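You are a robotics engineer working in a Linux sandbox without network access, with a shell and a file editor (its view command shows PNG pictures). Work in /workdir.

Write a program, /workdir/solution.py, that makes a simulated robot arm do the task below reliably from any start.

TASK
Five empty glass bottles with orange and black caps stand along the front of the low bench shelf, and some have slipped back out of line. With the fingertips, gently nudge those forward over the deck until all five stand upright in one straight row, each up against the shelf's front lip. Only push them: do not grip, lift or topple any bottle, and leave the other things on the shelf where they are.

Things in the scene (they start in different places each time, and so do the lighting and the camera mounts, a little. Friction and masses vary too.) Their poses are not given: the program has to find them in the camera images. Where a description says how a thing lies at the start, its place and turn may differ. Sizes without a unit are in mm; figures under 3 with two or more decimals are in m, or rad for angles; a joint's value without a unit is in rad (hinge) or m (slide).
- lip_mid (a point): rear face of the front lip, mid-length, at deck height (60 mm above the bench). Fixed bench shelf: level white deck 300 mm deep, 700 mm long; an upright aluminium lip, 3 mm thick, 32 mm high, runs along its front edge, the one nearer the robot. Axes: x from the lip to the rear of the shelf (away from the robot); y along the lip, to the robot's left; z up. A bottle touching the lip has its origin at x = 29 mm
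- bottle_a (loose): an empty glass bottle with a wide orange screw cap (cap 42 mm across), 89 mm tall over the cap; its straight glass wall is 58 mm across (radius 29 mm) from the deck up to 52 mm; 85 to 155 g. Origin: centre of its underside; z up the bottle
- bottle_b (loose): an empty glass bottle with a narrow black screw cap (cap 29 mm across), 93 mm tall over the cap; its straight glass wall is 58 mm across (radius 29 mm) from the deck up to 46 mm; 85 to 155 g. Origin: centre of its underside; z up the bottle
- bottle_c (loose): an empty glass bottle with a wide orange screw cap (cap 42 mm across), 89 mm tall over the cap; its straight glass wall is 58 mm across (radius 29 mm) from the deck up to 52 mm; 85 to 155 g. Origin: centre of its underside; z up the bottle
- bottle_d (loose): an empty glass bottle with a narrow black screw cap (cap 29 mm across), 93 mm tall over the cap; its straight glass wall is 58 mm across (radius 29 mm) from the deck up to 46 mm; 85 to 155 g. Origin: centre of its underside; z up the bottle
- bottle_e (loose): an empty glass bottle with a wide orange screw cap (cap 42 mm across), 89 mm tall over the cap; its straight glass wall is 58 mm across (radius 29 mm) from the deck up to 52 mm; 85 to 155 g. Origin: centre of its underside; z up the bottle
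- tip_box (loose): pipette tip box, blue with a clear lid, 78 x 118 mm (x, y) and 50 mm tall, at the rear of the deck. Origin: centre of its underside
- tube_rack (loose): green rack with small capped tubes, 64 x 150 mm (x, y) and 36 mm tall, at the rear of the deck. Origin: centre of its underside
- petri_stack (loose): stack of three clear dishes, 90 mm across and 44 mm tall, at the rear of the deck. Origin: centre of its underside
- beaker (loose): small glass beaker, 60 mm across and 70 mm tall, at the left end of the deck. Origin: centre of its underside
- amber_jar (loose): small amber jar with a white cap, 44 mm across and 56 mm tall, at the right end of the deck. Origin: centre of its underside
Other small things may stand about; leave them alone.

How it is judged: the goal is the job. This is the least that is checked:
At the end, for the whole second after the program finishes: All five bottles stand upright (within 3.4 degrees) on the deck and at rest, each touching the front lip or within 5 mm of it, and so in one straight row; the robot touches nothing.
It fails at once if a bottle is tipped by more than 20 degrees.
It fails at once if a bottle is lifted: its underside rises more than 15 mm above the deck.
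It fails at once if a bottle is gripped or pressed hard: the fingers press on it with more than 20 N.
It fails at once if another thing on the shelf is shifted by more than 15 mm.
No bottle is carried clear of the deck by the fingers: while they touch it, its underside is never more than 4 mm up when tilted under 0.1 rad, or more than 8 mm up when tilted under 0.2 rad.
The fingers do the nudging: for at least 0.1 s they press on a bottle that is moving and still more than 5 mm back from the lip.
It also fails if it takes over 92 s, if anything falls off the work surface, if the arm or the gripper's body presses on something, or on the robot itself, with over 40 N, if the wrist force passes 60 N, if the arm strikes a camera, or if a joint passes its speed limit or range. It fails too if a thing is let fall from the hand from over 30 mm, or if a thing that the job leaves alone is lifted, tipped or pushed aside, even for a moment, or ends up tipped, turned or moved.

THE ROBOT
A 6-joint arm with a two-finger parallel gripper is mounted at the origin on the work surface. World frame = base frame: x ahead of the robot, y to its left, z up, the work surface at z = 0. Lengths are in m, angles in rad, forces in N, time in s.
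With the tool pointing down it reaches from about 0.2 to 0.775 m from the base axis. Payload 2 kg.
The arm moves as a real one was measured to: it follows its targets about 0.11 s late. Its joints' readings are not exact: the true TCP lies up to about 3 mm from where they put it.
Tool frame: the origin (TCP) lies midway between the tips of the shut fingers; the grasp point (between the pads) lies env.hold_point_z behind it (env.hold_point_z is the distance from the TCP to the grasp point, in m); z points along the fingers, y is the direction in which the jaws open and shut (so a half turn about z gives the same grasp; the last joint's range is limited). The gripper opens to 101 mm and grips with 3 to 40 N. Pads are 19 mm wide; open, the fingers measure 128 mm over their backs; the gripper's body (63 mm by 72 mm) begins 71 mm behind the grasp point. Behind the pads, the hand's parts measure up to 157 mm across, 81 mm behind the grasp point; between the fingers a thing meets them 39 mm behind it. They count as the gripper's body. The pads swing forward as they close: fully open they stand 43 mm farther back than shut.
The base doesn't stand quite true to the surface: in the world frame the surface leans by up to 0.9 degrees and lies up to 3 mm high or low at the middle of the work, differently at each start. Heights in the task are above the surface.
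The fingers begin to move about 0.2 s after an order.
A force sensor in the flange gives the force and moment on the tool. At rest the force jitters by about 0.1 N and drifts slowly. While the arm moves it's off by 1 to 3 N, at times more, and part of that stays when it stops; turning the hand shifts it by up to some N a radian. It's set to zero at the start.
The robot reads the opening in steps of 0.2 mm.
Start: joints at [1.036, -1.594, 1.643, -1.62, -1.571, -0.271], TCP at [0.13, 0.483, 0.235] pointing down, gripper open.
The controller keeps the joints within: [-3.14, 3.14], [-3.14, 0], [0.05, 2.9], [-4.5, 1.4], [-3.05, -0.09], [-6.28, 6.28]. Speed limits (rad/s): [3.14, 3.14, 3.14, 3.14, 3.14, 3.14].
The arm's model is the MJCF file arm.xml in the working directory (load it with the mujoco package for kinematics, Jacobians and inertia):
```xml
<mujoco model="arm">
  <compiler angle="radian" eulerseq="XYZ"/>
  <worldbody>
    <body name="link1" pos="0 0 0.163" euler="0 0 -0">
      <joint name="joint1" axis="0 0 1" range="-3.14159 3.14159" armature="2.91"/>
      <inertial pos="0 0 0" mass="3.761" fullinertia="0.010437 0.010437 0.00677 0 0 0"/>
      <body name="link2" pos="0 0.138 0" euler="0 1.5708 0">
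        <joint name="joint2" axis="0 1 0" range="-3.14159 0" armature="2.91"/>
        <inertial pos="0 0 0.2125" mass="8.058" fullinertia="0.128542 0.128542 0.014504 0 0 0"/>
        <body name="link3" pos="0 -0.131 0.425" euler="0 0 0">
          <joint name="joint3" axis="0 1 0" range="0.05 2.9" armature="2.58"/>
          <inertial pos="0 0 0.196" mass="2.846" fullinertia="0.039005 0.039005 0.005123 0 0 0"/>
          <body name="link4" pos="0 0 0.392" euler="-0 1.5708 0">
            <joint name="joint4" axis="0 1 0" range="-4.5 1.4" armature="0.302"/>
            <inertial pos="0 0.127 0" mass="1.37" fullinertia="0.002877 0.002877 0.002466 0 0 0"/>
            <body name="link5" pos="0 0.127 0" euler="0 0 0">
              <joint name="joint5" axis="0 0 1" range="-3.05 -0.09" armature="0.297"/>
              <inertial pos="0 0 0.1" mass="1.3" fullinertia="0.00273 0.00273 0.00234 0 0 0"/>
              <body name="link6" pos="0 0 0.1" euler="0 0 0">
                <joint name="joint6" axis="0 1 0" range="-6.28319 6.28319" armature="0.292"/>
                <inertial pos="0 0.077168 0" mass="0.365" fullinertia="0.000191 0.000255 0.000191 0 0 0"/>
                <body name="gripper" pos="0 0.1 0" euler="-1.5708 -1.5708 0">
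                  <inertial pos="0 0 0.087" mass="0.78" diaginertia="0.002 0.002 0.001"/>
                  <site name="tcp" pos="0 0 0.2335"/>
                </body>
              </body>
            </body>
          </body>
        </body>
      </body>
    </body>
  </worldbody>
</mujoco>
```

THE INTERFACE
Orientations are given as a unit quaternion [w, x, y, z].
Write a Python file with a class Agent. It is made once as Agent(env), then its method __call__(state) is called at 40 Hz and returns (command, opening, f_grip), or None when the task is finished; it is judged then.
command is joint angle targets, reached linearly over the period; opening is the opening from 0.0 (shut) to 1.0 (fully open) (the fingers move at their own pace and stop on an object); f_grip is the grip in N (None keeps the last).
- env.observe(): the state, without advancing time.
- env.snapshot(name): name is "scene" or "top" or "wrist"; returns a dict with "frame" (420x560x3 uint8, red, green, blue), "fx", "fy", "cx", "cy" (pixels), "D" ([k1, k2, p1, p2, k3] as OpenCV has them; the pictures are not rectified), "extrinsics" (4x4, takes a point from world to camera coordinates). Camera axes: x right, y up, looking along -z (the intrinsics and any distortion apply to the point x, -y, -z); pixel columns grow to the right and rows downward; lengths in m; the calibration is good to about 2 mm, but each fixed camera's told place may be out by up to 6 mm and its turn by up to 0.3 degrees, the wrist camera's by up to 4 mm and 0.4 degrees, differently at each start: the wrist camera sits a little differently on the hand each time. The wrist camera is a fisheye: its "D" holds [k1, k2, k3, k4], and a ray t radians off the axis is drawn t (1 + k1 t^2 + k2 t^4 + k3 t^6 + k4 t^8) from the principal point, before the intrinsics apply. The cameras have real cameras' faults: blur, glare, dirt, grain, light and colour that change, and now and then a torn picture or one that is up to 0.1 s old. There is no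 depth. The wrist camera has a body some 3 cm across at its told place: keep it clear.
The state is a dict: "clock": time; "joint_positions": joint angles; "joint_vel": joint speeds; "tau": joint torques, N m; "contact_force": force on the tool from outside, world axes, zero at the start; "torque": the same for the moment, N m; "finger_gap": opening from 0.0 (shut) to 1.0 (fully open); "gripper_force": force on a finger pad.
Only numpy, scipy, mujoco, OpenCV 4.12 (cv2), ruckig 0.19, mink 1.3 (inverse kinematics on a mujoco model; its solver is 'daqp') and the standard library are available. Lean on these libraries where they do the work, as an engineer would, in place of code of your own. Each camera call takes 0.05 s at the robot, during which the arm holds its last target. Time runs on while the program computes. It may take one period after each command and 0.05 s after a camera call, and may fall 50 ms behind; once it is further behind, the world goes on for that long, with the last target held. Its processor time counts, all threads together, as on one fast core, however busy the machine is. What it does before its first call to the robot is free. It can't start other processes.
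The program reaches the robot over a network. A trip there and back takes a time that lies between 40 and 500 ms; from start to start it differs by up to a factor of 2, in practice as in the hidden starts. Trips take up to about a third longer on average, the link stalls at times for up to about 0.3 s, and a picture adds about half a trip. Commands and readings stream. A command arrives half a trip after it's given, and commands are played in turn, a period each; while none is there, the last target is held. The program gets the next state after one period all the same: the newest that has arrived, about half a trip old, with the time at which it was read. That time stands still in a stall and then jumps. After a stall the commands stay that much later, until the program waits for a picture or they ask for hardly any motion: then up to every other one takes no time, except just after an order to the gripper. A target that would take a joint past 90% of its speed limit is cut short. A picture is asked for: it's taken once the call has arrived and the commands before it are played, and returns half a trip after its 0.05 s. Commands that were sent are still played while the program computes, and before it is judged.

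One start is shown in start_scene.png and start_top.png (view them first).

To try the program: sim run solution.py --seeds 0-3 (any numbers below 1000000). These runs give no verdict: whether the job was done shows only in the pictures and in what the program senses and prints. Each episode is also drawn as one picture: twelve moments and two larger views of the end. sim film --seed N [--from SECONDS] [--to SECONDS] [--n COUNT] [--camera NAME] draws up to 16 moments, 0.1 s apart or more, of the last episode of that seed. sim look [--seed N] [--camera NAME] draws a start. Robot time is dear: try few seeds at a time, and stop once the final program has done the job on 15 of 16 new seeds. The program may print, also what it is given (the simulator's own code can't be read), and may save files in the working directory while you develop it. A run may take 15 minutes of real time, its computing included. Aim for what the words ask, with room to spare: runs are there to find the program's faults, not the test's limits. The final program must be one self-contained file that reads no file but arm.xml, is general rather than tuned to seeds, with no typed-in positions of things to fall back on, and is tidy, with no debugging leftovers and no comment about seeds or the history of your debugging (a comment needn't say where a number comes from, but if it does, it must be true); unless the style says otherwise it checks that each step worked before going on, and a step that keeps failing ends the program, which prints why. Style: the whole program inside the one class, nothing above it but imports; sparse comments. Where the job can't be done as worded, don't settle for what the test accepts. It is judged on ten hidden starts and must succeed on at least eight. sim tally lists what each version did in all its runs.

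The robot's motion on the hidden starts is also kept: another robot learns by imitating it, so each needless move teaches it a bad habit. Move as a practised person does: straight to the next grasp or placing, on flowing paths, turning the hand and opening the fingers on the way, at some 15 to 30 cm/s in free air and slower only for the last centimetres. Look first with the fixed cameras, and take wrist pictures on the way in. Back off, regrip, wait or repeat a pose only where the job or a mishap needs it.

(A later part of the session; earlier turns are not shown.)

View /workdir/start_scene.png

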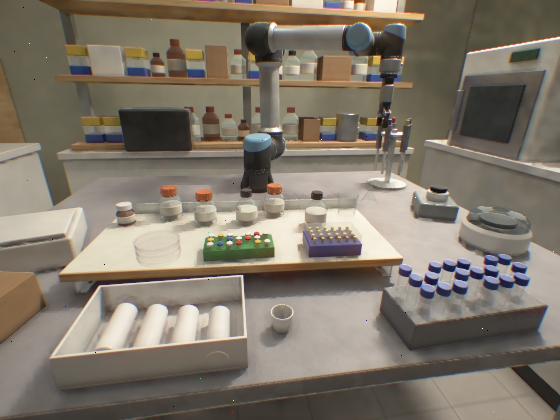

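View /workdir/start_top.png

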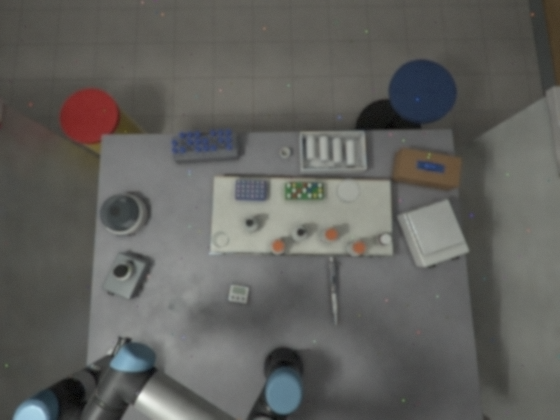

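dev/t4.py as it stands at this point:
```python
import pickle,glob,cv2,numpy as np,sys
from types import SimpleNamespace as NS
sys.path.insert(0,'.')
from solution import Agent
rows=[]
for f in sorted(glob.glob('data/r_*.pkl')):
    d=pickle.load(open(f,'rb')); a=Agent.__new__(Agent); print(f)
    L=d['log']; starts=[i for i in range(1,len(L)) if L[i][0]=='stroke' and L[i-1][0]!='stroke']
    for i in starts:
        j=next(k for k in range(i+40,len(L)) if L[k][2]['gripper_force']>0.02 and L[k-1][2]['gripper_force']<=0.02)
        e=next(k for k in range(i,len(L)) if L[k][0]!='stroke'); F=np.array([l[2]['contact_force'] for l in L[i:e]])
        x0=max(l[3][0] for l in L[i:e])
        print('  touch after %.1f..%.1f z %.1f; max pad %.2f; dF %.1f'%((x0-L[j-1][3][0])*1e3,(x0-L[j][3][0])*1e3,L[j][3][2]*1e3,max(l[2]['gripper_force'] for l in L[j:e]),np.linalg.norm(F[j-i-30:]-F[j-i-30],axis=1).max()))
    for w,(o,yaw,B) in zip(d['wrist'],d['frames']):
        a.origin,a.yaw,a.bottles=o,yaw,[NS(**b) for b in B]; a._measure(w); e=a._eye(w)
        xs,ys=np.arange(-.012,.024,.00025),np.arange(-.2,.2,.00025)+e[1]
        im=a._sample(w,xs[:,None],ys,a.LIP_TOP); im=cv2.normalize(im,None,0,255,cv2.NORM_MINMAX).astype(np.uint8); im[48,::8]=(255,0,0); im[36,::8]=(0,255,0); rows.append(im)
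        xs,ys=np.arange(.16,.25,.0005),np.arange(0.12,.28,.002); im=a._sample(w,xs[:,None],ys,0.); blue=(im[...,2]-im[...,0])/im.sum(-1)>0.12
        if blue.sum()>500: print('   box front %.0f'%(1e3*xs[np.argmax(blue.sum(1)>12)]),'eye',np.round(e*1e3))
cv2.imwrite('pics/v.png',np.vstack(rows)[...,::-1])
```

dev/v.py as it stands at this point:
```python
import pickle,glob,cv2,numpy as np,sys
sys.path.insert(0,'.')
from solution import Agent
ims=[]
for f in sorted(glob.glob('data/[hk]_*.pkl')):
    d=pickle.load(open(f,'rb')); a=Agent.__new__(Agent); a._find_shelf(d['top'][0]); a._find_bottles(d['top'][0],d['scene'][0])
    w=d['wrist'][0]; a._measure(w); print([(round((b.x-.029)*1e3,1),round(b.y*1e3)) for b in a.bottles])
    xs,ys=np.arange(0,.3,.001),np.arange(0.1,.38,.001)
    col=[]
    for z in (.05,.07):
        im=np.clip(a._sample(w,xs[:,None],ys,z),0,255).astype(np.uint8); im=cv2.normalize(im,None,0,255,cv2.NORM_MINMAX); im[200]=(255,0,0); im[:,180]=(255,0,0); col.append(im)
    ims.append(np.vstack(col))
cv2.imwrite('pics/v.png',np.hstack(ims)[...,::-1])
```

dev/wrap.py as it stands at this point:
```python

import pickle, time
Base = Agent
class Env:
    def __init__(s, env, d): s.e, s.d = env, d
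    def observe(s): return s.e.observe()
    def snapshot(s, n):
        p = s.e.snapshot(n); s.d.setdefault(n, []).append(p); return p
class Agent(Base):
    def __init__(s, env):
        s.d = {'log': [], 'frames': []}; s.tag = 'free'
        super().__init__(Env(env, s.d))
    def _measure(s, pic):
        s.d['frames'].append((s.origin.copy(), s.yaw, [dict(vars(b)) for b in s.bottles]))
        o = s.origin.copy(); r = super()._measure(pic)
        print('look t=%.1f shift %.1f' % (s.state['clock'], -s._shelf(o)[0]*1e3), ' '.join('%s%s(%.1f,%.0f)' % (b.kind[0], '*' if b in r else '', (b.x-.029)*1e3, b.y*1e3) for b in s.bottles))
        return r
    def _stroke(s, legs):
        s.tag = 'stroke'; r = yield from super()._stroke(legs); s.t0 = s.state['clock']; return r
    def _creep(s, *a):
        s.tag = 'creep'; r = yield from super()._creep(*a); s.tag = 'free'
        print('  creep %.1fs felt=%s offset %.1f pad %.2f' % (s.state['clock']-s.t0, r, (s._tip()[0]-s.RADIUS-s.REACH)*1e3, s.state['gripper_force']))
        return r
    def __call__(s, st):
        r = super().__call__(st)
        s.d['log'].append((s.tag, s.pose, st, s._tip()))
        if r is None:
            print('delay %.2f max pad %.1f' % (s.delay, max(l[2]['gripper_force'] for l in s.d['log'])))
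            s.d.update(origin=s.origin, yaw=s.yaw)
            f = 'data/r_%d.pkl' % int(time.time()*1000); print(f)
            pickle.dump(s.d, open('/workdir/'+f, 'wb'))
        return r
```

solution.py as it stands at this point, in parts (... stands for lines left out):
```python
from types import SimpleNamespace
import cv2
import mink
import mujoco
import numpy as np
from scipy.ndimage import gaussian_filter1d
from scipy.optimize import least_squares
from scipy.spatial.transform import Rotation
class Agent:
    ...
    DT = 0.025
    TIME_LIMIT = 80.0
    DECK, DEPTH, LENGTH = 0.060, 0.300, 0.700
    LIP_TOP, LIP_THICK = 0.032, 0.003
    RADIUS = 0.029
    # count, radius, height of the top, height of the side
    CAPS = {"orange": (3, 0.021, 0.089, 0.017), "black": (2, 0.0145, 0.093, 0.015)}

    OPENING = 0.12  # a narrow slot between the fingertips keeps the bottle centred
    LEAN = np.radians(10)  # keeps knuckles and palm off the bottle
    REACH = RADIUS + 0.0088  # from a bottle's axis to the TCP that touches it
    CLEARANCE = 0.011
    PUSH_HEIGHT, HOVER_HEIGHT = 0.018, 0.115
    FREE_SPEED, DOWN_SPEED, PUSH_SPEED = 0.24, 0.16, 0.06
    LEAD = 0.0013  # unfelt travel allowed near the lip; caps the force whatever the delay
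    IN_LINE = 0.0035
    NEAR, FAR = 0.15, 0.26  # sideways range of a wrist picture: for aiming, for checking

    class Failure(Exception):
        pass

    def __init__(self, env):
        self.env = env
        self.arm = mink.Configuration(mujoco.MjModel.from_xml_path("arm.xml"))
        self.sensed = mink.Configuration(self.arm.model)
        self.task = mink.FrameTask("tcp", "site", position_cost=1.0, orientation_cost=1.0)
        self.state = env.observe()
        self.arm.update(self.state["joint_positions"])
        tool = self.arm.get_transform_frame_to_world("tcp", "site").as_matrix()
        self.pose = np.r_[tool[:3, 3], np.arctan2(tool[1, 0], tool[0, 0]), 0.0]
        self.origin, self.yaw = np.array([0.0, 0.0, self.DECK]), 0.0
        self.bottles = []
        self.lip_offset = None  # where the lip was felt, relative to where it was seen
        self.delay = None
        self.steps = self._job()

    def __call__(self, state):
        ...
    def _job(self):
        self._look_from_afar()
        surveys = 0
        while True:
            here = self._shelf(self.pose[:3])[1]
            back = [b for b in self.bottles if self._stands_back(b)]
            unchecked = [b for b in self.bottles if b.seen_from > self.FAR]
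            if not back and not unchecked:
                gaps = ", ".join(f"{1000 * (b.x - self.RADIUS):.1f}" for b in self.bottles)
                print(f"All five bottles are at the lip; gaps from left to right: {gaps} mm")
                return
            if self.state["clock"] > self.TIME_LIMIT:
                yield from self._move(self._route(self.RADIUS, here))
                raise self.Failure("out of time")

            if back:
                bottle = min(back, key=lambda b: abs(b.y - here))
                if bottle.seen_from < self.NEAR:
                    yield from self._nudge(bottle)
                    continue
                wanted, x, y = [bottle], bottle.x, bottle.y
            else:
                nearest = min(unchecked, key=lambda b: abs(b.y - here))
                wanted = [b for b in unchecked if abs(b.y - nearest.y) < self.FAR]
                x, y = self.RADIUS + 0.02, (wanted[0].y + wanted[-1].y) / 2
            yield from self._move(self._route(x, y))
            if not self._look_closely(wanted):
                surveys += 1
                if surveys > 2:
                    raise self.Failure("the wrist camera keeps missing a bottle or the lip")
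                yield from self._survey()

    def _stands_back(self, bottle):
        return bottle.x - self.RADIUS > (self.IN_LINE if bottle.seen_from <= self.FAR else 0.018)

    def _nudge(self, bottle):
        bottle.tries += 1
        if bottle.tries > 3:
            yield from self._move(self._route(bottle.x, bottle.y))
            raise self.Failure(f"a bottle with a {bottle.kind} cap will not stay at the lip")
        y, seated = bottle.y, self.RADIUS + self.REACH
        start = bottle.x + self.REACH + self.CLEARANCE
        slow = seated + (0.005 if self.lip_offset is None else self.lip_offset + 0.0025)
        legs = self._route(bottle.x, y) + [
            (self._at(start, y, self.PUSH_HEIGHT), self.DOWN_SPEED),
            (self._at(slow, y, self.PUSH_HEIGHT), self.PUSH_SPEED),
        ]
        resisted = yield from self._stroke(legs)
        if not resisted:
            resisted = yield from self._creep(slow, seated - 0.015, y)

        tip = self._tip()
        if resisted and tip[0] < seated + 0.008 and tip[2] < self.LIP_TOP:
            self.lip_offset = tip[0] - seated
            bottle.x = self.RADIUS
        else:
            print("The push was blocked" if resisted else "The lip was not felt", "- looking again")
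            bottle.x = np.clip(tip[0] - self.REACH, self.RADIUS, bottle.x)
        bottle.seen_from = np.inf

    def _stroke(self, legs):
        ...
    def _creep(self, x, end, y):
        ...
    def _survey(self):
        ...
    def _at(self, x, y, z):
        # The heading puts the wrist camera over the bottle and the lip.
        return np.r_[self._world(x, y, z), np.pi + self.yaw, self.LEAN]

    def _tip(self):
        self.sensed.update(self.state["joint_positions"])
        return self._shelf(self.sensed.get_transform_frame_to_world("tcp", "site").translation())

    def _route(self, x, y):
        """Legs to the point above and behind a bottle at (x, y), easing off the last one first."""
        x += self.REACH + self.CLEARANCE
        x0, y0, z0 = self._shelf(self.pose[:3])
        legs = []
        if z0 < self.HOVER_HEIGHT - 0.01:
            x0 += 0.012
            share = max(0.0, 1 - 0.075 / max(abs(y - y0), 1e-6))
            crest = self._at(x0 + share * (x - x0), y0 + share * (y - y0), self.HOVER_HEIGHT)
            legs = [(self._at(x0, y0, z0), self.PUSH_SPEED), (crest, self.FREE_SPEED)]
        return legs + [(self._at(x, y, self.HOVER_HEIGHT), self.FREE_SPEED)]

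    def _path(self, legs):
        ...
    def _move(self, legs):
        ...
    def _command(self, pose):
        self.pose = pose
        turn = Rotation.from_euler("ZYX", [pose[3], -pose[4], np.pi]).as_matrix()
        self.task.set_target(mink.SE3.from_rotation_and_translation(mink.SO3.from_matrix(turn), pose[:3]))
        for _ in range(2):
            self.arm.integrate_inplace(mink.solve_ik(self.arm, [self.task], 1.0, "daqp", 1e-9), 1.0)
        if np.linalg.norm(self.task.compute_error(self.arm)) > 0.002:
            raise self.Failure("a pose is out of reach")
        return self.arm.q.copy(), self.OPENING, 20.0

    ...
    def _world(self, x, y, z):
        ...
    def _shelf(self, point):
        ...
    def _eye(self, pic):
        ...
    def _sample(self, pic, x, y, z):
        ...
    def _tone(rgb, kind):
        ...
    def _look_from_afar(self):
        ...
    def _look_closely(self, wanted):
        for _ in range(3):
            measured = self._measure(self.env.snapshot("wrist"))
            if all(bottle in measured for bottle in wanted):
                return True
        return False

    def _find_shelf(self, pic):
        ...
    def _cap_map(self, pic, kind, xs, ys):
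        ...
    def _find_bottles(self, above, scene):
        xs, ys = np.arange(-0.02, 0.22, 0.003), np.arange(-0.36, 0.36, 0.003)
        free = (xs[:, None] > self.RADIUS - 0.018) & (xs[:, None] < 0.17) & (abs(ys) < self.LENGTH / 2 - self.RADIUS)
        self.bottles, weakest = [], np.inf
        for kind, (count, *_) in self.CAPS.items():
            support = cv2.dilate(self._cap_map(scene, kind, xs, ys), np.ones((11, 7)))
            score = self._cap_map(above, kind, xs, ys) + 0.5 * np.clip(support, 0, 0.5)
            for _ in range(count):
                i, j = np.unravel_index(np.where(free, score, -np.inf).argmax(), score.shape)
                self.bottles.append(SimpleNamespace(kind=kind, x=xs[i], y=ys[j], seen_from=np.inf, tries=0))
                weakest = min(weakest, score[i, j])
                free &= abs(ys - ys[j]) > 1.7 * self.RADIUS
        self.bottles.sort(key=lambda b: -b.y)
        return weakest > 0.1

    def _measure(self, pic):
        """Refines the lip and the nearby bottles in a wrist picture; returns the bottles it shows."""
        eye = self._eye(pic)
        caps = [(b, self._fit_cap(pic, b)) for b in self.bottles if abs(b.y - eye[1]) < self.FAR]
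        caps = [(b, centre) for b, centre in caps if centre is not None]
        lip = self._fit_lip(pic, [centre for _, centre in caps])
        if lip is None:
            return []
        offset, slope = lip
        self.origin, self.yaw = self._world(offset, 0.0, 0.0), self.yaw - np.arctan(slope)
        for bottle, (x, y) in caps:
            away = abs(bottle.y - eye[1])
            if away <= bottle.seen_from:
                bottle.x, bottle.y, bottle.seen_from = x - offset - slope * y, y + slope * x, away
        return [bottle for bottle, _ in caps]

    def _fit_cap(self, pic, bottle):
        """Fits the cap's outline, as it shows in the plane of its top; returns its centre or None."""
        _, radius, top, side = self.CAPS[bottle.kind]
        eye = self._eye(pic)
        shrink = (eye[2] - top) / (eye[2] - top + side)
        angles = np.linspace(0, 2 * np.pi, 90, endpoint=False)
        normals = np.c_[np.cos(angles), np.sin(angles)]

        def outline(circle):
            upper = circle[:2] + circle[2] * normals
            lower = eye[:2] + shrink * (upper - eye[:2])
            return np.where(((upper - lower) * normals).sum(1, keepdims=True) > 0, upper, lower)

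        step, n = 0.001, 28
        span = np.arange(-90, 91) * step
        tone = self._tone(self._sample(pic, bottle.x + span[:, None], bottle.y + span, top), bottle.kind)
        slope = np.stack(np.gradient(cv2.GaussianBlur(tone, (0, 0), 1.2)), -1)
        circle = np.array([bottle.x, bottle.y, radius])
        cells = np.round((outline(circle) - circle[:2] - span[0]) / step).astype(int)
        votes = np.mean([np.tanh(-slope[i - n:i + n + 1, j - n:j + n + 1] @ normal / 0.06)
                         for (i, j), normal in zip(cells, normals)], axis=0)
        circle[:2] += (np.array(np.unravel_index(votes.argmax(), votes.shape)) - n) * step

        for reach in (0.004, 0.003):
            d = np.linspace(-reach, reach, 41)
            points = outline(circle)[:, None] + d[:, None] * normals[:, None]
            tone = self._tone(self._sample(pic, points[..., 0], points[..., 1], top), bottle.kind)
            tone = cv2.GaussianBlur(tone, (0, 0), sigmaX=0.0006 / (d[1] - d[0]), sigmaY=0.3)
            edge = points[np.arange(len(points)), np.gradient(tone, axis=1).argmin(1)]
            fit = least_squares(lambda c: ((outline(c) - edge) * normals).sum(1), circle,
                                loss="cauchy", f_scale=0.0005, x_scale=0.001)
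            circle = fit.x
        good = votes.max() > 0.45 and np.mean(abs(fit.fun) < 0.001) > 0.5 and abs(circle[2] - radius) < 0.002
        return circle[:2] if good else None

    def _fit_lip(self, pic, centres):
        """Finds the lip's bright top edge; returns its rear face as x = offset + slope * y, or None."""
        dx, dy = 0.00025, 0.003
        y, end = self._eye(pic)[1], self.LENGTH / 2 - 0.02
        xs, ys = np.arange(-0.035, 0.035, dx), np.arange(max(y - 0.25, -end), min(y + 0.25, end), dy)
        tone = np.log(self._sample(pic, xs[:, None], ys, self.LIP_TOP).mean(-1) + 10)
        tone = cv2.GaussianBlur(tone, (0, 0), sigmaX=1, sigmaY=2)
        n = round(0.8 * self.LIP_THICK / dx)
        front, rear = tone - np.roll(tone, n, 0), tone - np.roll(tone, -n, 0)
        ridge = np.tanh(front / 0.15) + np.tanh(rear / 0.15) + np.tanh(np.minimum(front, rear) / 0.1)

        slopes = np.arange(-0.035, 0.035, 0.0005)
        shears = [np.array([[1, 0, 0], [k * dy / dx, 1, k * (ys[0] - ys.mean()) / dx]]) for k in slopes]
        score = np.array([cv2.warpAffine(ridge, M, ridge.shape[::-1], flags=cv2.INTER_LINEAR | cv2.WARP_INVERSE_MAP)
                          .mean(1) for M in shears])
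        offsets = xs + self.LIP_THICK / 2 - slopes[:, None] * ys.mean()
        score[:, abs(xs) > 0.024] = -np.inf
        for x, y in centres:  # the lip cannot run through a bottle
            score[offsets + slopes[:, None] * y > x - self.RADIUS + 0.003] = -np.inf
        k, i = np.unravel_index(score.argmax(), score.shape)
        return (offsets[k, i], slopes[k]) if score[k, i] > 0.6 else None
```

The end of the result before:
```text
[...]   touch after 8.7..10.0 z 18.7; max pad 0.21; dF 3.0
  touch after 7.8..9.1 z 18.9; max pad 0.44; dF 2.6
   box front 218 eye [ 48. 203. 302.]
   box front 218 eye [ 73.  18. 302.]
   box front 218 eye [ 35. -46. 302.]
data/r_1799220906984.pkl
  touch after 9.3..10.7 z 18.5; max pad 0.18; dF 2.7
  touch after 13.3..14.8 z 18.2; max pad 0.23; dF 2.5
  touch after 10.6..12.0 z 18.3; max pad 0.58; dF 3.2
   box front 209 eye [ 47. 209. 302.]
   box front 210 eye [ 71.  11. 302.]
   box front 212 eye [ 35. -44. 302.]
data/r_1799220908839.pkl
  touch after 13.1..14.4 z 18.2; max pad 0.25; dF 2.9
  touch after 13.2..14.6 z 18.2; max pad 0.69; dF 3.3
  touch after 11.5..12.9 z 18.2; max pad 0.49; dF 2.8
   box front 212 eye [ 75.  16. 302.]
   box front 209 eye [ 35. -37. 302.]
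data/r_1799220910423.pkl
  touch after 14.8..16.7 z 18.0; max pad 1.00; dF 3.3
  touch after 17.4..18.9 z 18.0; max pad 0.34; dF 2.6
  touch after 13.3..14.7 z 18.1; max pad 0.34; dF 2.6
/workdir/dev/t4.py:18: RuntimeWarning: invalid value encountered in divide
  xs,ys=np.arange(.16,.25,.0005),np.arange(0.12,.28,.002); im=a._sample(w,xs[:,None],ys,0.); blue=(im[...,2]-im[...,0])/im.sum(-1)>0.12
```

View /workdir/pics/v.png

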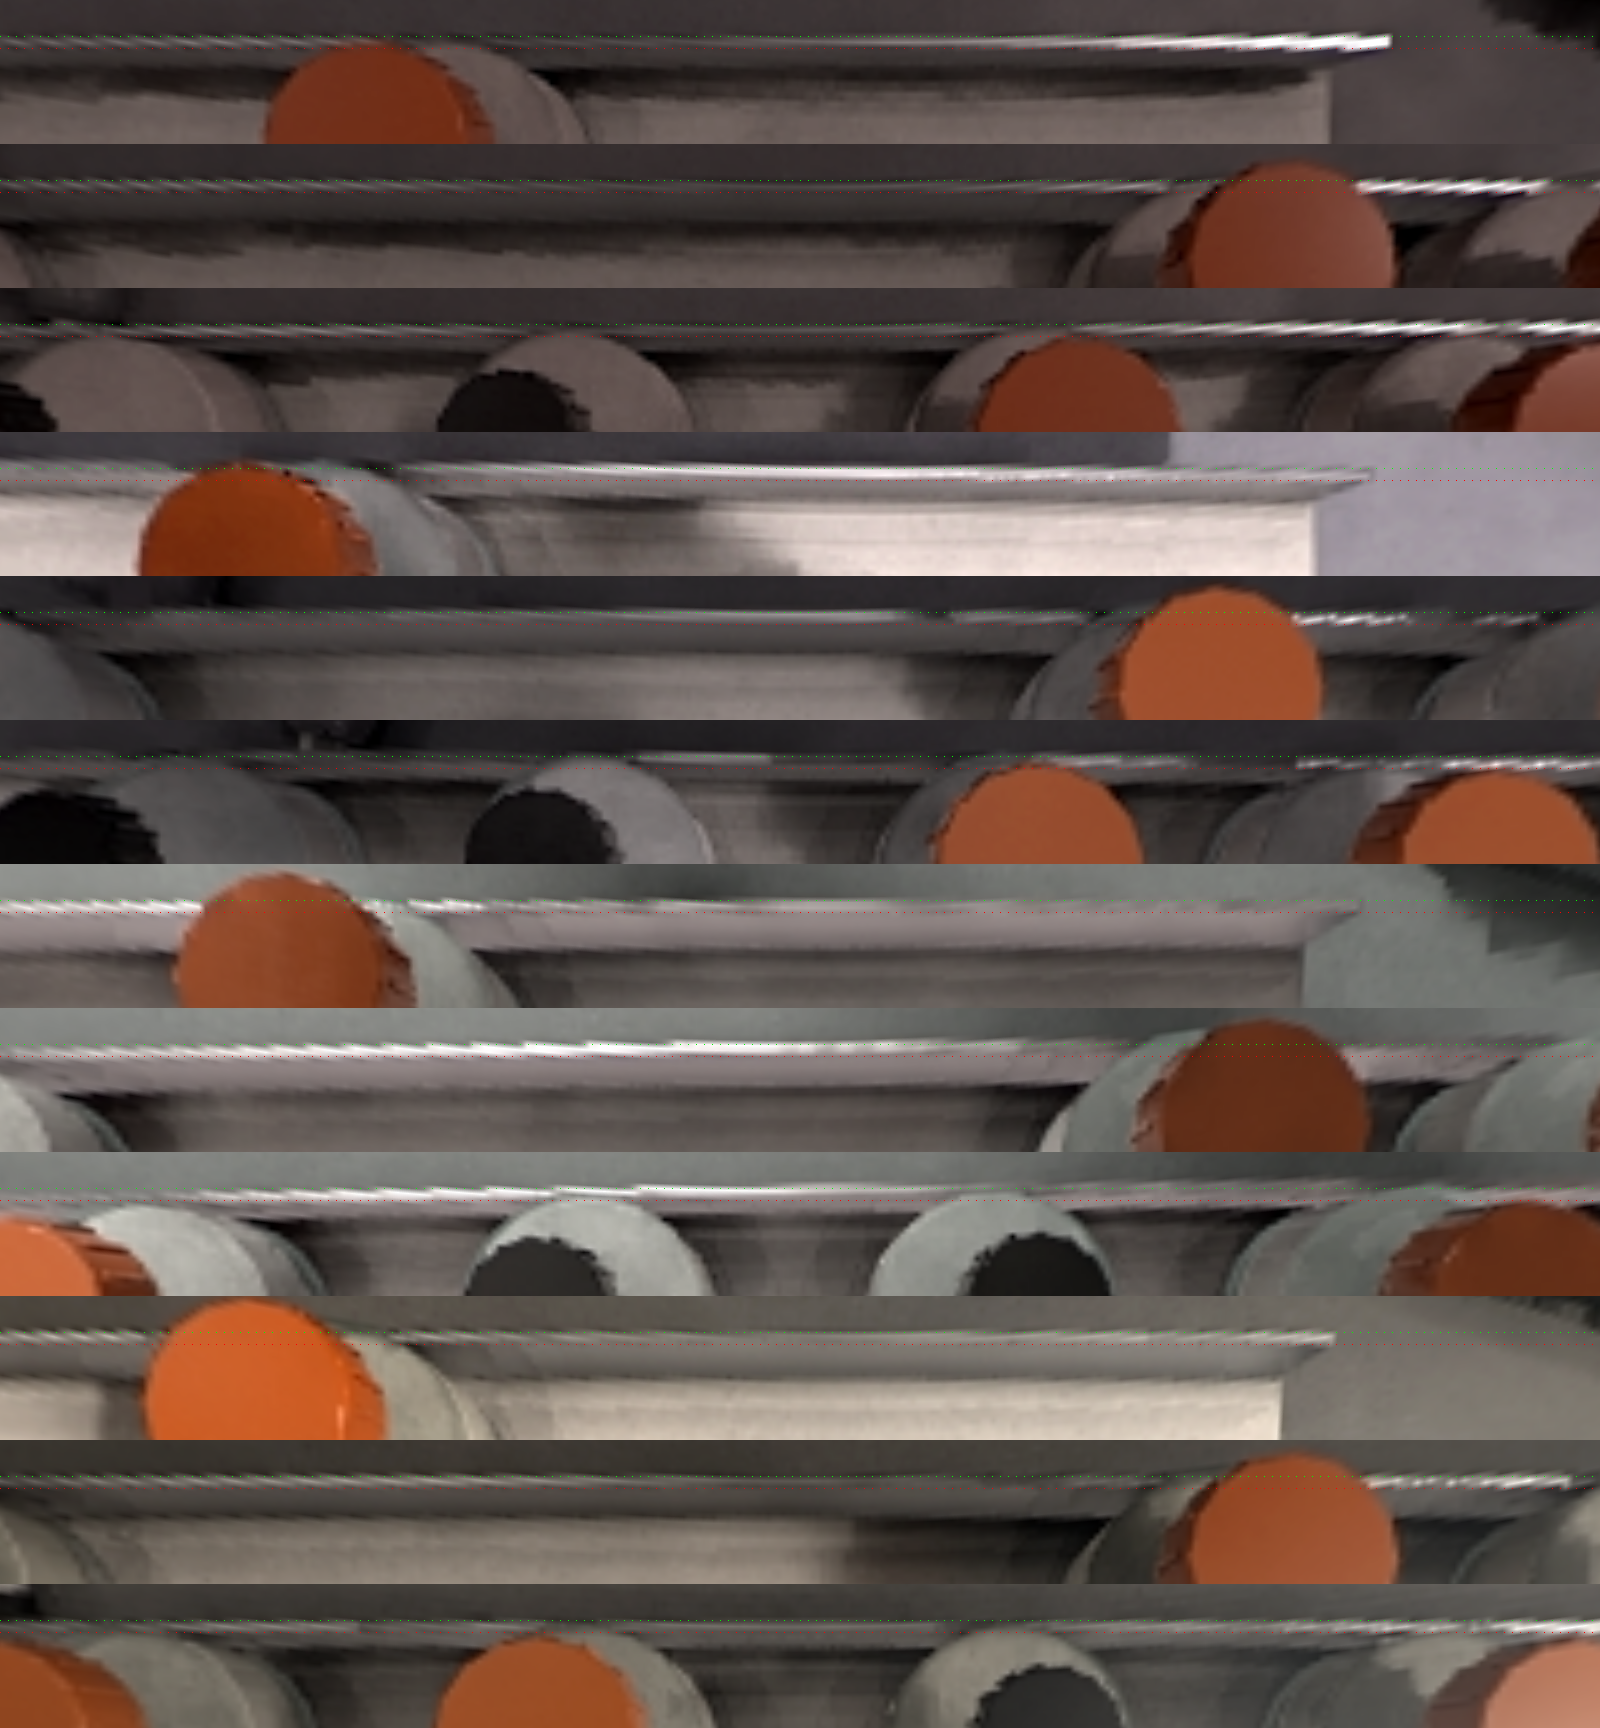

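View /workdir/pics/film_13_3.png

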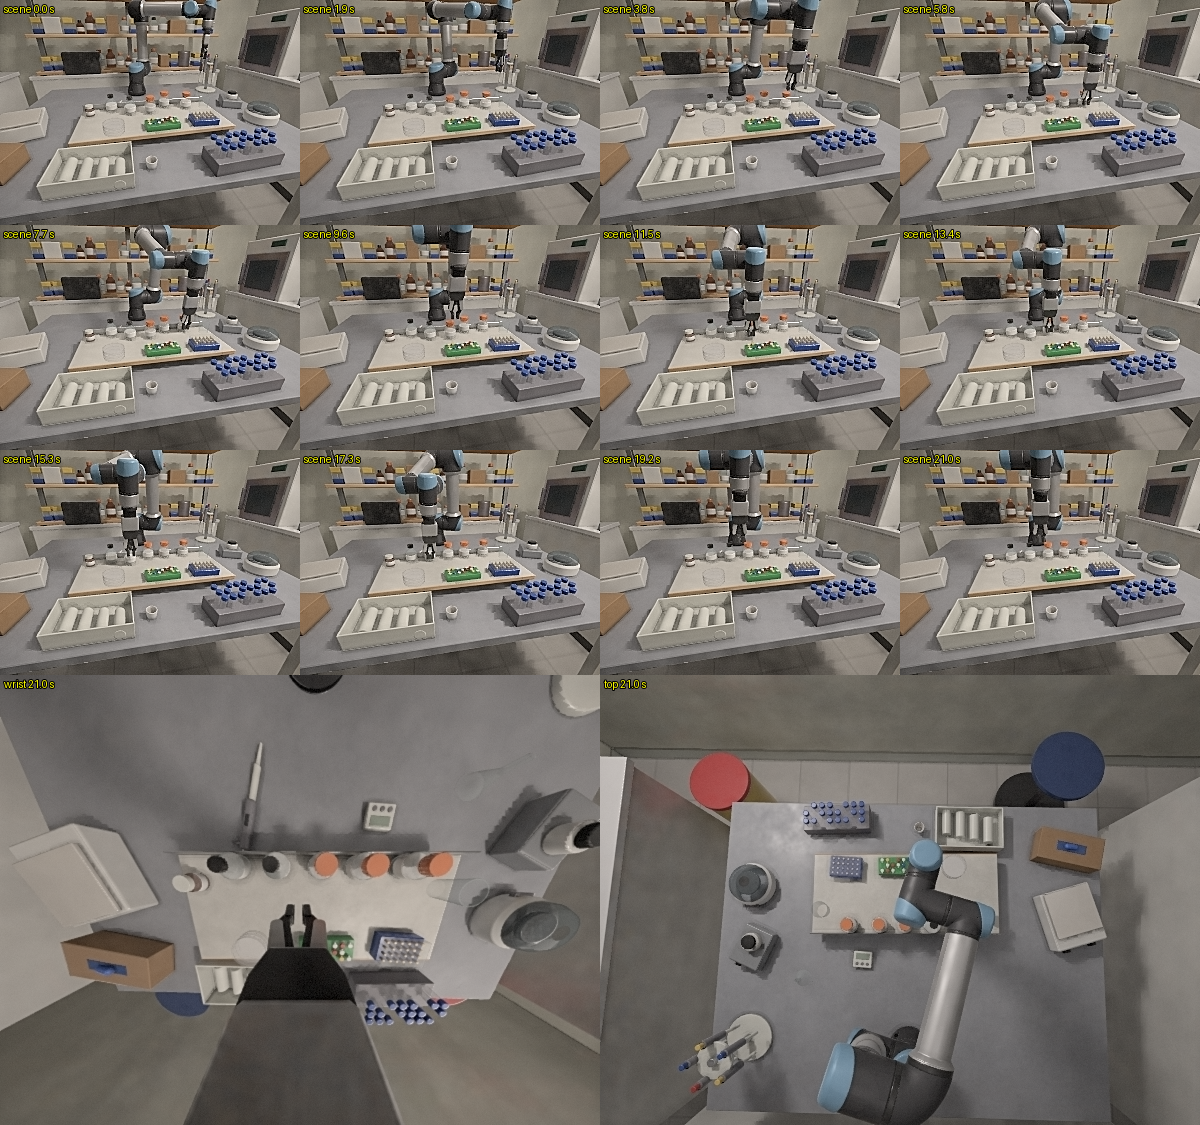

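```bash
cd /workdir; python - <<'E'
s=open('solution.py').read()
def rep(a,b):
    global s
    assert s.count(a)==1,a
    s=s.replace(a,b)
rep("RADIUS + 0.0088","RADIUS + 0.007")
rep("    CLEARANCE = 0.011\n","")
rep("LEAD = 0.0013","LEAD = 0.0015")
rep("IN_LINE = 0.0035","IN_LINE = 0.0025")
rep('''        self.lip_offset = None  # where the lip was felt, relative to where it was seen
''','''        self.lip_offset = 0.0  # where the lip was felt, relative to where it was seen
        self.lip_doubt = 0.0055
''')
rep('''{1000 * (b.x - self.RADIUS):.1f}''','''{1000 * self._gap(b):.1f}''')
rep('''    def _stands_back(self, bottle):
        return bottle.x - self.RADIUS > (self.IN_LINE if bottle.seen_from <= self.FAR else 0.018)
''','''    def _gap(self, bottle):
        """Distance from the lip; bottles that were felt to meet it show the camera's bias."""
        bias = [b.x - self.RADIUS for b in self.bottles if b.seated and b.seen_from <= self.FAR]
        return bottle.x - self.RADIUS - (np.clip(np.median(bias), -0.002, 0.002) if bias else 0.0)

    def _stands_back(self, bottle):
        doubt = 0.008 * bottle.seen_from if bottle.seen_from <= self.FAR else 0.015
        return self._gap(bottle) > self.IN_LINE + doubt
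''')
rep('''        start = bottle.x + self.REACH + self.CLEARANCE
        slow = seated + (0.005 if self.lip_offset is None else self.lip_offset + 0.0025)
''','''        slow = seated + self.lip_offset + self.lip_doubt
''')
rep("self._at(start, y, self.PUSH_HEIGHT), self.DOWN","self._at(self._behind(bottle.x), y, self.PUSH_HEIGHT), self.DOWN")
rep('''        if resisted and tip[0] < seated + 0.008 and tip[2] < self.LIP_TOP:
            self.lip_offset = tip[0] - seated
''','''        bottle.seated = resisted and tip[0] < seated + 0.009 and tip[2] < self.LIP_TOP
        if bottle.seated:
            self.lip_offset, self.lip_doubt = tip[0] - seated, 0.0018
''')
rep('''    def _route(self, x, y):''','''    def _behind(self, x):
        """Where to go down behind a bottle; closer to it as the things at the rear get near."""
        return x + self.REACH + self.lip_offset + np.interp(x, [0.11, 0.13], [0.013, 0.009])

    def _route(self, x, y):''')
rep("        x += self.REACH + self.CLEARANCE\n","        x = self._behind(x)\n")
rep("seen_from=np.inf, tries=0))","seen_from=np.inf,\n                                                    seated=False, tries=0))")
rep("x - self.RADIUS + 0.003]","x - self.RADIUS + 0.006]")
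open('solution.py','w').write(s)
E
cat > dev/t5.py <<'E'
import pickle,glob,cv2,numpy as np,sys,itertools
sys.path.insert(0,'.')
from solution import Agent
class Env:
    def observe(s): return dict(joint_positions=np.array([1.036,-1.594,1.643,-1.62,-1.571,-0.271]))
for ox,oy,yaw in itertools.product((0.40,0.47),(-0.06,0.17),(-9,9)):
    a=Agent(Env()); a.origin=np.array([ox,oy,.06]); a.yaw=np.radians(yaw); Q=[]
    for y in (0.23,0,-0.12,-0.23):
        legs=a._route(0.13,y)+[(a._at(a._behind(.13),y,.018),a.DOWN_SPEED),(a._at(.065,y,.018),.06)]
        Q+=[a._command(p)[0] for p in a._path(legs)]
    Q=np.array(Q); print(ox,oy,yaw,'vmax',np.round(abs(np.diff(Q,axis=0)).max(0)*40,2),'q3 %.2f..%.2f'%(Q[:,2].min(),Q[:,2].max()))
for f in sorted(glob.glob('data/h_*.pkl')):
    d=pickle.load(open(f,'rb')); a=Agent(Env()); a._find_shelf(d['top'][0]); o,y=a.origin,a.yaw
    a._find_bottles(d['top'][0],d['scene'][0]); A=[(round(b.x*1e3),round(b.y*1e3)) for b in a.bottles]
    w=min(d['wrist'],key=lambda w:abs(a._eye(w)[1])); ok=a._find_shelf(w); print(ok,np.round((a.origin-o)*1e3),np.degrees(a.yaw-y).round())
    print(A,a._find_bottles(w,d['scene'][0]),[(round(b.x*1e3),round(b.y*1e3)) for b in a.bottles])
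E
python dev/t5.py
```

```text
0.4 -0.06 -9 vmax [0.59 0.49 0.66 0.57 0.11 1.26] q3 1.26..1.87
0.4 -0.06 9 vmax [0.6  0.55 0.78 0.58 0.16 1.55] q3 1.14..1.89
0.4 0.17 -9 vmax [0.49 0.6  0.86 0.56 0.11 1.31] q3 0.94..1.96
0.4 0.17 9 vmax [0.49 0.59 0.81 0.57 0.13 1.64] q3 1.03..1.82
0.47 -0.06 -9 vmax [0.56 0.55 0.78 0.58 0.1  1.18] q3 0.98..1.76
0.47 -0.06 9 vmax [0.57 0.62 0.97 0.6  0.15 1.42] q3 0.84..1.76
0.47 0.17 -9 vmax [0.48 0.76 1.25 0.62 0.09 1.19] q3 0.56..1.78
0.47 0.17 9 vmax [0.47 0.68 1.06 0.58 0.12 1.45] q3 0.74..1.65
True [19.  5.  0.] 1.0
[(64, 225), (22, 111), (97, -3), (100, -99), (22, -213)] True [(58, 219), (16, 108), (85, -6), (85, -105), (13, -192)]
True [ 5. -5.  0.] 0.0
[(109, 219), (31, 99), (64, 3), (82, -102), (31, -204)] True [(97, 213), (22, 105), (49, 9), (73, -102), (25, -189)]
True [17. 14.  0.] -1.0
[(112, 210), (25, 108), (67, -3), (73, -102), (25, -216)] True [(91, 201), (13, 99), (52, -15), (58, -99), (16, -231)]
True [29. 20.  0.] -4.0
[(133, 216), (37, 99), (70, 15), (70, -111), (34, -216)] True [(94, 210), (13, 81), (40, 0), (55, -132), (25, -225)]
True [3. 8. 0.] -1.0
[(64, 219), (31, 117), (61, -6), (91, -120), (28, -204)] True [(58, 207), (157, 99), (61, -9), (91, -129), (28, -195)]
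```

```bash
cd /workdir; cat > dev/fault.py <<'E'

W = Agent
class Agent(W):
    def _look_from_afar(s):
        super()._look_from_afar()
        b=[b for b in s.bottles if b.kind=='black'][0]; b.y-=0.05; b.x=0.12 if b.x<0.08 else 0.05
    def _stands_back(s,b):
        return super()._stands_back(b) or (b is s.bottles[-1] and b.tries==0 and b.seen_from<0.26)
E
cat solution.py dev/wrap.py dev/fault.py > dev/tryf.py; sim run dev/tryf.py --seeds 6,12
```

```text
seed 6: ran (28.44 s, 0.26 s of it while the program computed)
  peaks (forces smoothed over 0.04 s; joint_speed as a share of its limit): {'wrist_N': 7.63, 'joint_speed': 0.43}
  printed:
    look t=3.8 shift 9.7 o*(98.6,219) b*(51.1,47) o*(34.3,17) o(41.0,-111) b(5.0,-216)
      creep 1.3s felt=True offset 2.2 pad 0.93
    look t=10.1 shift -1.0 o*(1.8,223) b(51.1,47) o*(33.7,18) o*(36.1,-110) b(5.0,-216)
    look t=10.1 shift -0.0 o*(1.8,223) b(51.1,47) o*(33.7,18) o*(35.9,-110) b(5.0,-216)
    look t=10.1 shift -0.0 o*(1.8,223) b(51.1,47) o*(33.7,18) o*(35.4,-111) b(5.0,-216)
    look t=12.4 shift -1.2 o*(2.6,223) b*(2.7,100) o*(31.7,18) o*(35.4,-110) b*(2.3,-218)
      creep 0.8s felt=True offset 2.5 pad 0.91
      creep 1.6s felt=True offset 0.8 pad 0.87
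    look t=22.5 shift -0.7 o(2.6,223) b(2.7,100) o*(2.0,21) o*(1.2,-108) b*(2.4,-216)
      creep 0.9s felt=True offset 0.4 pad 0.92
    look t=26.6 shift -0.2 o(2.6,223) b(2.7,100) o*(2.0,21) o*(1.2,-108) b*(1.5,-216)
    All five bottles are at the lip; gaps from left to right: 1.1, 1.2, 0.6, -0.3, 0.0 mm
    delay 0.39 max pad 3.8
    data/r_1799221047331.pkl
seed 12: ran (25.32 s, 0.24 s of it while the program computed)
  peaks (forces smoothed over 0.04 s; joint_speed as a share of its limit): {'wrist_N': 7.45, 'joint_speed': 0.46}
  printed:
    look t=3.2 shift 2.4 o*(52.7,197) b(91.0,61) o*(37.7,-13) o(59.0,-93) b(2.0,-198)
      creep 1.2s felt=True offset 1.1 pad 0.85
    look t=8.7 shift -0.8 o*(-0.8,195) b(91.0,61) o*(37.1,-13) o*(60.7,-99) b(2.0,-198)
    look t=8.7 shift -0.0 o*(-0.8,195) b(91.0,61) o*(37.1,-13) o*(60.7,-99) b(2.0,-198)
    look t=8.7 shift -0.0 o*(-0.8,195) b(91.0,61) o*(37.1,-13) o*(60.7,-99) b(2.0,-198)
    look t=10.6 shift 0.0 o*(0.1,194) b*(0.4,108) o*(35.8,-14) o*(60.1,-100) b*(-0.5,-204)
      creep 0.8s felt=True offset 0.8 pad 1.03
      creep 0.8s felt=True offset 0.3 pad 1.00
    look t=20.1 shift -0.2 o(0.1,194) b(0.4,108) o*(-2.6,-13) o*(-1.7,-99) b*(-0.3,-204)
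      creep 0.6s felt=True offset 0.9 pad 1.03
    look t=23.7 shift -1.1 o(0.1,194) b(0.4,108) o*(-2.6,-13) o*(-1.7,-99) b*(-1.0,-204)
    All five bottles are at the lip; gaps from left to right: 1.8, 2.1, -0.9, 0.0, 0.7 mm
    delay 0.33 max pad 3.6
    data/r_1799221041057.pkl
seed 6 drawn, picture: /workdir/pics/film_15_6.png
seed 12 drawn, picture: /workdir/pics/film_15_12.png
2 run
```

```bash
cd /workdir; cat > dev/t6.py <<'E'
import pickle,glob,cv2,numpy as np,sys
from types import SimpleNamespace as NS
src=open('solution.py').read().replace("        good = votes","        self.q=(votes.max(),np.mean(abs(fit.fun)<0.001),(circle[2]-radius)*1e3,*circle[:2])\n        good = votes")
exec(src)
rng=np.random.default_rng(0); T=[];F=[];rows=[]
for f in sorted(glob.glob('data/r_*.pkl')):
    d=pickle.load(open(f,'rb')); a=Agent.__new__(Agent)
    for w,(o,yaw,B) in zip(d['wrist'],d['frames']):
        a.origin,a.yaw,a.bottles=o,yaw,[NS(**{'seated':False,**b}) for b in B]; e=a._eye(w)
        real=[b for b in a.bottles if not (b.kind=='black' and 0.04<b.y<0.07)]
        if len(real)<5: continue
        for b in real:
            if abs(b.y-e[1])<.26: a._fit_cap(w,b); T.append(a.q[:3])
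        for _ in range(30):
            b=NS(kind=rng.choice(['black','black','orange']),x=rng.uniform(.03,.13),y=e[1]+rng.uniform(-.25,.25)); a._fit_cap(w,b)
            if min(np.hypot(a.q[3]-r.x,a.q[4]-r.y) for r in real if r.kind==b.kind)>.04 and a.q[1]>.5 and abs(a.q[2])<2: F.append((*a.q[:3],b.kind=='black',a.q[3]*1e3,a.q[4]*1e3))
        if '41057' in f:
            a._measure(w); xs,ys=np.arange(-.012,.024,.00025),np.arange(-.2,.2,.00025)+e[1]
            im=a._sample(w,xs[:,None],ys,a.LIP_TOP); im=cv2.normalize(im,None,0,255,cv2.NORM_MINMAX).astype(np.uint8); im[48,::8]=(255,0,0); im[36,::8]=(0,255,0); rows.append(im)
np.set_printoptions(precision=2,suppress=True)
T=np.array(T);F=np.array(F); print(len(T),T[np.argsort(T[:,0])[:8]],T[:,1].min(),T[:,2].min(),T[:,2].max()); print(len(F),F[np.argsort(-F[:,0])[:20]])
cv2.imwrite('pics/v.png',np.vstack(rows)[...,::-1])
E
python dev/t6.py
```

View /workdir/pics/v.png

```text
73 [[ 0.54  0.84  0.42]
 [ 0.76  0.93 -0.11]
 [ 0.82  0.72  0.32]
 [ 0.83  0.78  0.34]
 [ 0.84  0.86 -0.02]
 [ 0.84  0.74  0.26]
 [ 0.86  0.91 -0.75]
 [ 0.87  0.82 -1.01]] 0.7111111111111111 -1.2951582546611475 0.5580451976723508
188 [[   0.85    0.52   -1.67    1.    130.45 -224.94]
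 [   0.81    0.53   -1.8     1.    108.61 -224.36]
 [   0.8     0.56   -0.68    1.     91.23 -227.21]
 [   0.79    0.63   -0.93    1.     90.7  -227.26]
 [   0.78    0.59    1.38    1.     65.07 -264.99]
 [   0.77    0.66   -0.82    1.     91.11 -227.15]
 [   0.77    0.51   -1.92    1.    130.22 -224.37]
 [   0.75    0.57   -0.64    1.     91.31 -227.14]
 [   0.74    0.61   -1.72    1.    132.7  -194.75]
 [   0.69    0.53   -1.55    1.     47.73 -163.78]
 [   0.66    0.57   -1.01    1.    130.22  227.04]
 [   0.64    0.58   -1.91    1.     22.12  -29.05]
 [   0.64    0.59   -1.62    1.     33.03   80.18]
 [   0.62    0.54   -0.16    1.      2.54  396.72]
 [   0.61    0.54   -0.1     1.     36.84  166.9 ]
 [   0.6     0.56    1.69    1.     51.31  145.87]
 [   0.6     0.54    0.85    1.     73.9   172.48]
 [   0.6     0.52   -1.85    1.     25.88   47.92]
 [   0.6     0.61   -1.74    1.     55.49  198.27]
 [   0.59    0.61   -1.79    1.    111.85  -60.02]]
```

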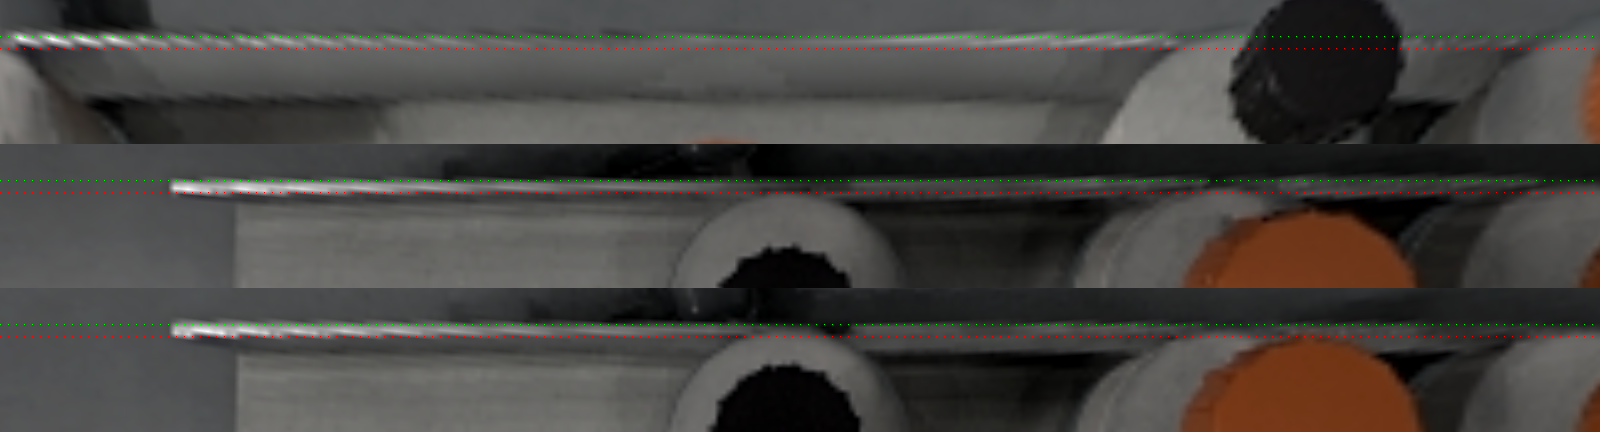

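```bash
cd /workdir; python - <<'E'
s=open('solution.py').read()
def rep(a,b):
    global s
    assert s.count(a)==1,a
    s=s.replace(a,b)
rep("        surveys = 0\n","        misses = 0\n")
rep('''            yield from self._move(self._route(x, y))
            if not self._look_closely(wanted):
                surveys += 1
                if surveys > 2:
                    raise self.Failure("the wrist camera keeps missing a bottle or the lip")
                yield from self._survey()
''','''            sidestep = 0.04 * (misses % 2)  # gets past glare or dirt on the lens
            yield from self._move(self._route(x, y - sidestep))
            if not self._look_closely(wanted):
                misses += 1
                if misses > 5:
                    raise self.Failure("the wrist camera keeps missing a bottle or the lip")
                if misses % 2 == 0:
                    yield from self._survey()
''')
a=s.index("    def _gap("); b=s.index("    def _stands_back")
s=s[:a]+s[b:]
rep("self._gap(b):","b.gap:"); rep("self._gap(bottle) >","bottle.gap >")
rep("        bottle.seen_from = np.inf\n","        bottle.gap, bottle.seen_from = bottle.x - self.RADIUS, np.inf\n")
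rep('''seen_from=np.inf,
                                                    seated=False, tries=0))''','''gap=xs[i] - self.RADIUS,
                                                    seen_from=np.inf, seated=False, tries=0))''')
rep('''        for _ in range(3):
            measured''','''        for _ in range(2):
            measured''')
a=s.index("        for bottle, (x, y) in caps:"); b=s.index("    def _fit_cap")
s=s[:a]+'''        places = [(b, x - offset - slope * y, y + slope * x) for b, (x, y) in caps]
        # Bottles that were felt to meet the lip show this picture's bias.
        touching = [x - self.RADIUS for b, x, _ in places if b.seated]
        bias = np.clip(np.median(touching), -0.002, 0.002) if touching else 0.0
        for bottle, x, y in places:
            away = abs(bottle.y - eye[1])
            if away < max(bottle.seen_from, self.NEAR):
                bottle.x, bottle.y, bottle.gap, bottle.seen_from = x, y, x - self.RADIUS - bias, away
        return [bottle for bottle, _ in caps]

'''+s[b:]
rep('''        good = votes.max() > 0.45 and np.mean(abs(fit.fun) < 0.001) > 0.5 and abs(circle[2] - radius) < 0.002
''','''        needed = 0.7 if bottle.kind == "black" else 0.5  # shadows can pass for black caps
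        good = votes.max() > 0.4 and np.mean(abs(fit.fun) < 0.001) > needed and abs(circle[2] - radius) < 0.002
''')
open('solution.py','w').write(s)
w=open('dev/wrap.py').read()
w=w.replace("            s.d.update(","            s.env.snapshot('scene'); s.env.snapshot('top')\n            s.d.update(")
open('dev/wrap.py','w').write(w)
E
mkdir -p data/old; mv data/r_* data/old/; cat solution.py dev/wrap.py > dev/try.py; sim run dev/try.py --seeds 100-105 | grep -v drawn
```

```text
seed 100: ran (23.97 s, 0.11 s of it while the program computed)
  peaks (forces smoothed over 0.04 s; joint_speed as a share of its limit): {'wrist_N': 7.25, 'joint_speed': 0.41}
  printed:
    look t=3.7 shift 10.3 o*(94.9,225) o*(1.1,111) b*(70.7,19) o(95.0,-102) b(-1.0,-189)
      creep 2.3s felt=True offset -2.2 pad 0.89
    look t=11.1 shift -1.6 o*(0.2,223) o*(1.1,109) b*(71.6,15) o*(94.8,-90) b*(1.0,-180)
      creep 1.1s felt=True offset -3.0 pad 0.84
      creep 0.9s felt=True offset -3.5 pad 0.92
    look t=21.5 shift -0.9 o*(0.2,223) o*(1.8,111) b*(0.6,15) o*(-0.1,-90) b*(0.3,-181)
    All five bottles are at the lip; gaps from left to right: 0.0, 1.2, 0.0, -0.7, -0.3 mm
    delay 0.38 max pad 3.6
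    data/r_1799221133797.pkl
seed 101: ran (23.46 s, 0.1 s of it while the program computed)
  peaks (forces smoothed over 0.04 s; joint_speed as a share of its limit): {'wrist_N': 7.23, 'joint_speed': 0.49}
  printed:
    look t=3.4 shift 2.5 o*(47.4,220) o*(-0.7,99) o*(58.6,-8) b(53.0,-111) b(-4.0,-213)
      creep 2.9s felt=True offset -3.0 pad 0.85
    look t=10.9 shift -2.0 o*(-1.3,213) o*(-0.7,93) o*(59.0,-15) b*(53.8,-109) b*(-0.3,-211)
      creep 1.0s felt=True offset -3.3 pad 0.85
      creep 1.2s felt=True offset -4.2 pad 0.96
    look t=20.7 shift -1.6 o(-1.3,213) o*(-0.7,93) o*(-1.2,-15) b*(-1.5,-108) b*(-0.8,-212)
    All five bottles are at the lip; gaps from left to right: 0.0, 0.7, 0.1, -0.1, 0.6 mm
    delay 0.44 max pad 3.5
    data/r_1799221130354.pkl
seed 102: ran (22.56 s, 0.1 s of it while the program computed)
  peaks (forces smoothed over 0.04 s; joint_speed as a share of its limit): {'wrist_N': 7.22, 'joint_speed': 0.43}
  printed:
    look t=3.6 shift 2.9 o*(72.4,199) b*(-0.2,93) b*(76.6,1) o(92.0,-117) o(2.0,-222)
      creep 1.8s felt=True offset -0.9 pad 1.00
    look t=10.1 shift -2.3 o*(-1.5,192) b*(-0.4,85) b*(77.4,-9) o*(86.1,-119) o*(0.4,-216)
      creep 0.9s felt=True offset -2.0 pad 1.04
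      creep 1.0s felt=True offset -3.5 pad 0.94
    look t=20.4 shift -1.3 o*(-1.5,192) b*(-2.0,84) b*(-2.8,-12) o*(-2.7,-117) o*(-0.6,-220)
    All five bottles are at the lip; gaps from left to right: 0.0, 0.0, -0.8, -0.7, 1.4 mm
    delay 0.31 max pad 3.5
    data/r_1799221130330.pkl
seed 103: ran (26.35 s, 0.17 s of it while the program computed)
  peaks (forces smoothed over 0.04 s; joint_speed as a share of its limit): {'wrist_N': 7.1, 'joint_speed': 0.46}
  printed:
    look t=3.7 shift 11.0 b*(83.6,190) o*(-1.1,99) b*(54.5,11) o(47.0,-120) o(-1.0,-222)
      creep 3.1s felt=True offset -3.8 pad 0.81
    look t=11.8 shift -3.5 b*(0.3,188) o*(0.0,94) b*(56.4,5) o*(43.3,-121) o*(-2.5,-222)
      creep 1.0s felt=True offset -4.0 pad 0.88
      creep 1.7s felt=True offset -6.0 pad 0.83
    look t=21.9 shift -2.1 b*(0.3,188) o*(0.3,93) b(0.0,5) o*(-2.1,-119) o*(-2.4,-225)
    look t=21.9 shift -0.2 b*(0.3,188) o*(0.6,93) b(0.0,5) o*(-1.9,-119) o*(-2.4,-225)
    look t=23.6 shift 0.9 b*(0.3,188) o*(0.1,94) b*(-1.7,5) o*(-2.8,-118) o*(-2.4,-225)
    All five bottles are at the lip; gaps from left to right: 0.0, 1.8, 0.0, -1.0, -1.8 mm
    delay 0.43 max pad 3.5
    data/r_1799221134332.pkl
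seed 104: ran (21.02 s, 0.08 s of it while the program computed)
  peaks (forces smoothed over 0.04 s; joint_speed as a share of its limit): {'wrist_N': 7.28, 'joint_speed': 0.45}
  printed:
    look t=3.2 shift 11.3 b*(56.2,212) o*(1.3,109) o*(78.9,8) b(53.0,-111) o(2.0,-216)
      creep 1.7s felt=True offset -1.2 pad 0.94
    look t=9.3 shift -1.5 b*(1.0,212) o*(1.4,109) o*(80.7,3) b*(54.8,-115) o*(0.4,-216)
      creep 0.7s felt=True offset -1.5 pad 0.84
      creep 1.0s felt=True offset -3.0 pad 0.98
    look t=18.8 shift 0.3 b(1.0,212) o*(1.4,109) o*(-0.0,2) b*(0.6,-116) o*(1.2,-218)
    All five bottles are at the lip; gaps from left to right: 0.0, 0.5, -0.3, 0.3, 0.9 mm
    delay 0.31 max pad 3.6
    data/r_1799221160756.pkl
seed 105: ran (21.64 s, 0.14 s of it while the program computed)
  peaks (forces smoothed over 0.04 s; joint_speed as a share of its limit): {'wrist_N': 7.68, 'joint_speed': 0.46}
  printed:
    look t=3.3 shift -4.1 o*(57.0,196) o*(-0.3,93) b*(42.8,-13) o(56.0,-105) b(-1.0,-207)
      creep 1.5s felt=True offset 0.8 pad 0.86
    look t=9.3 shift -3.0 o*(0.4,201) o*(0.2,94) b*(43.3,-13) o*(59.2,-112) b*(-1.6,-214)
      creep 1.3s felt=True offset -0.0 pad 0.96
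      creep 1.3s felt=True offset -2.1 pad 0.96
    look t=19.2 shift -0.7 o(0.4,201) o*(0.2,94) b*(-0.4,-9) o*(-1.0,-111) b*(-0.3,-213)
    All five bottles are at the lip; gaps from left to right: 0.0, -0.1, 0.3, -0.3, 0.4 mm
    delay 0.36 max pad 3.8
    data/r_1799221161273.pkl
6 run
```

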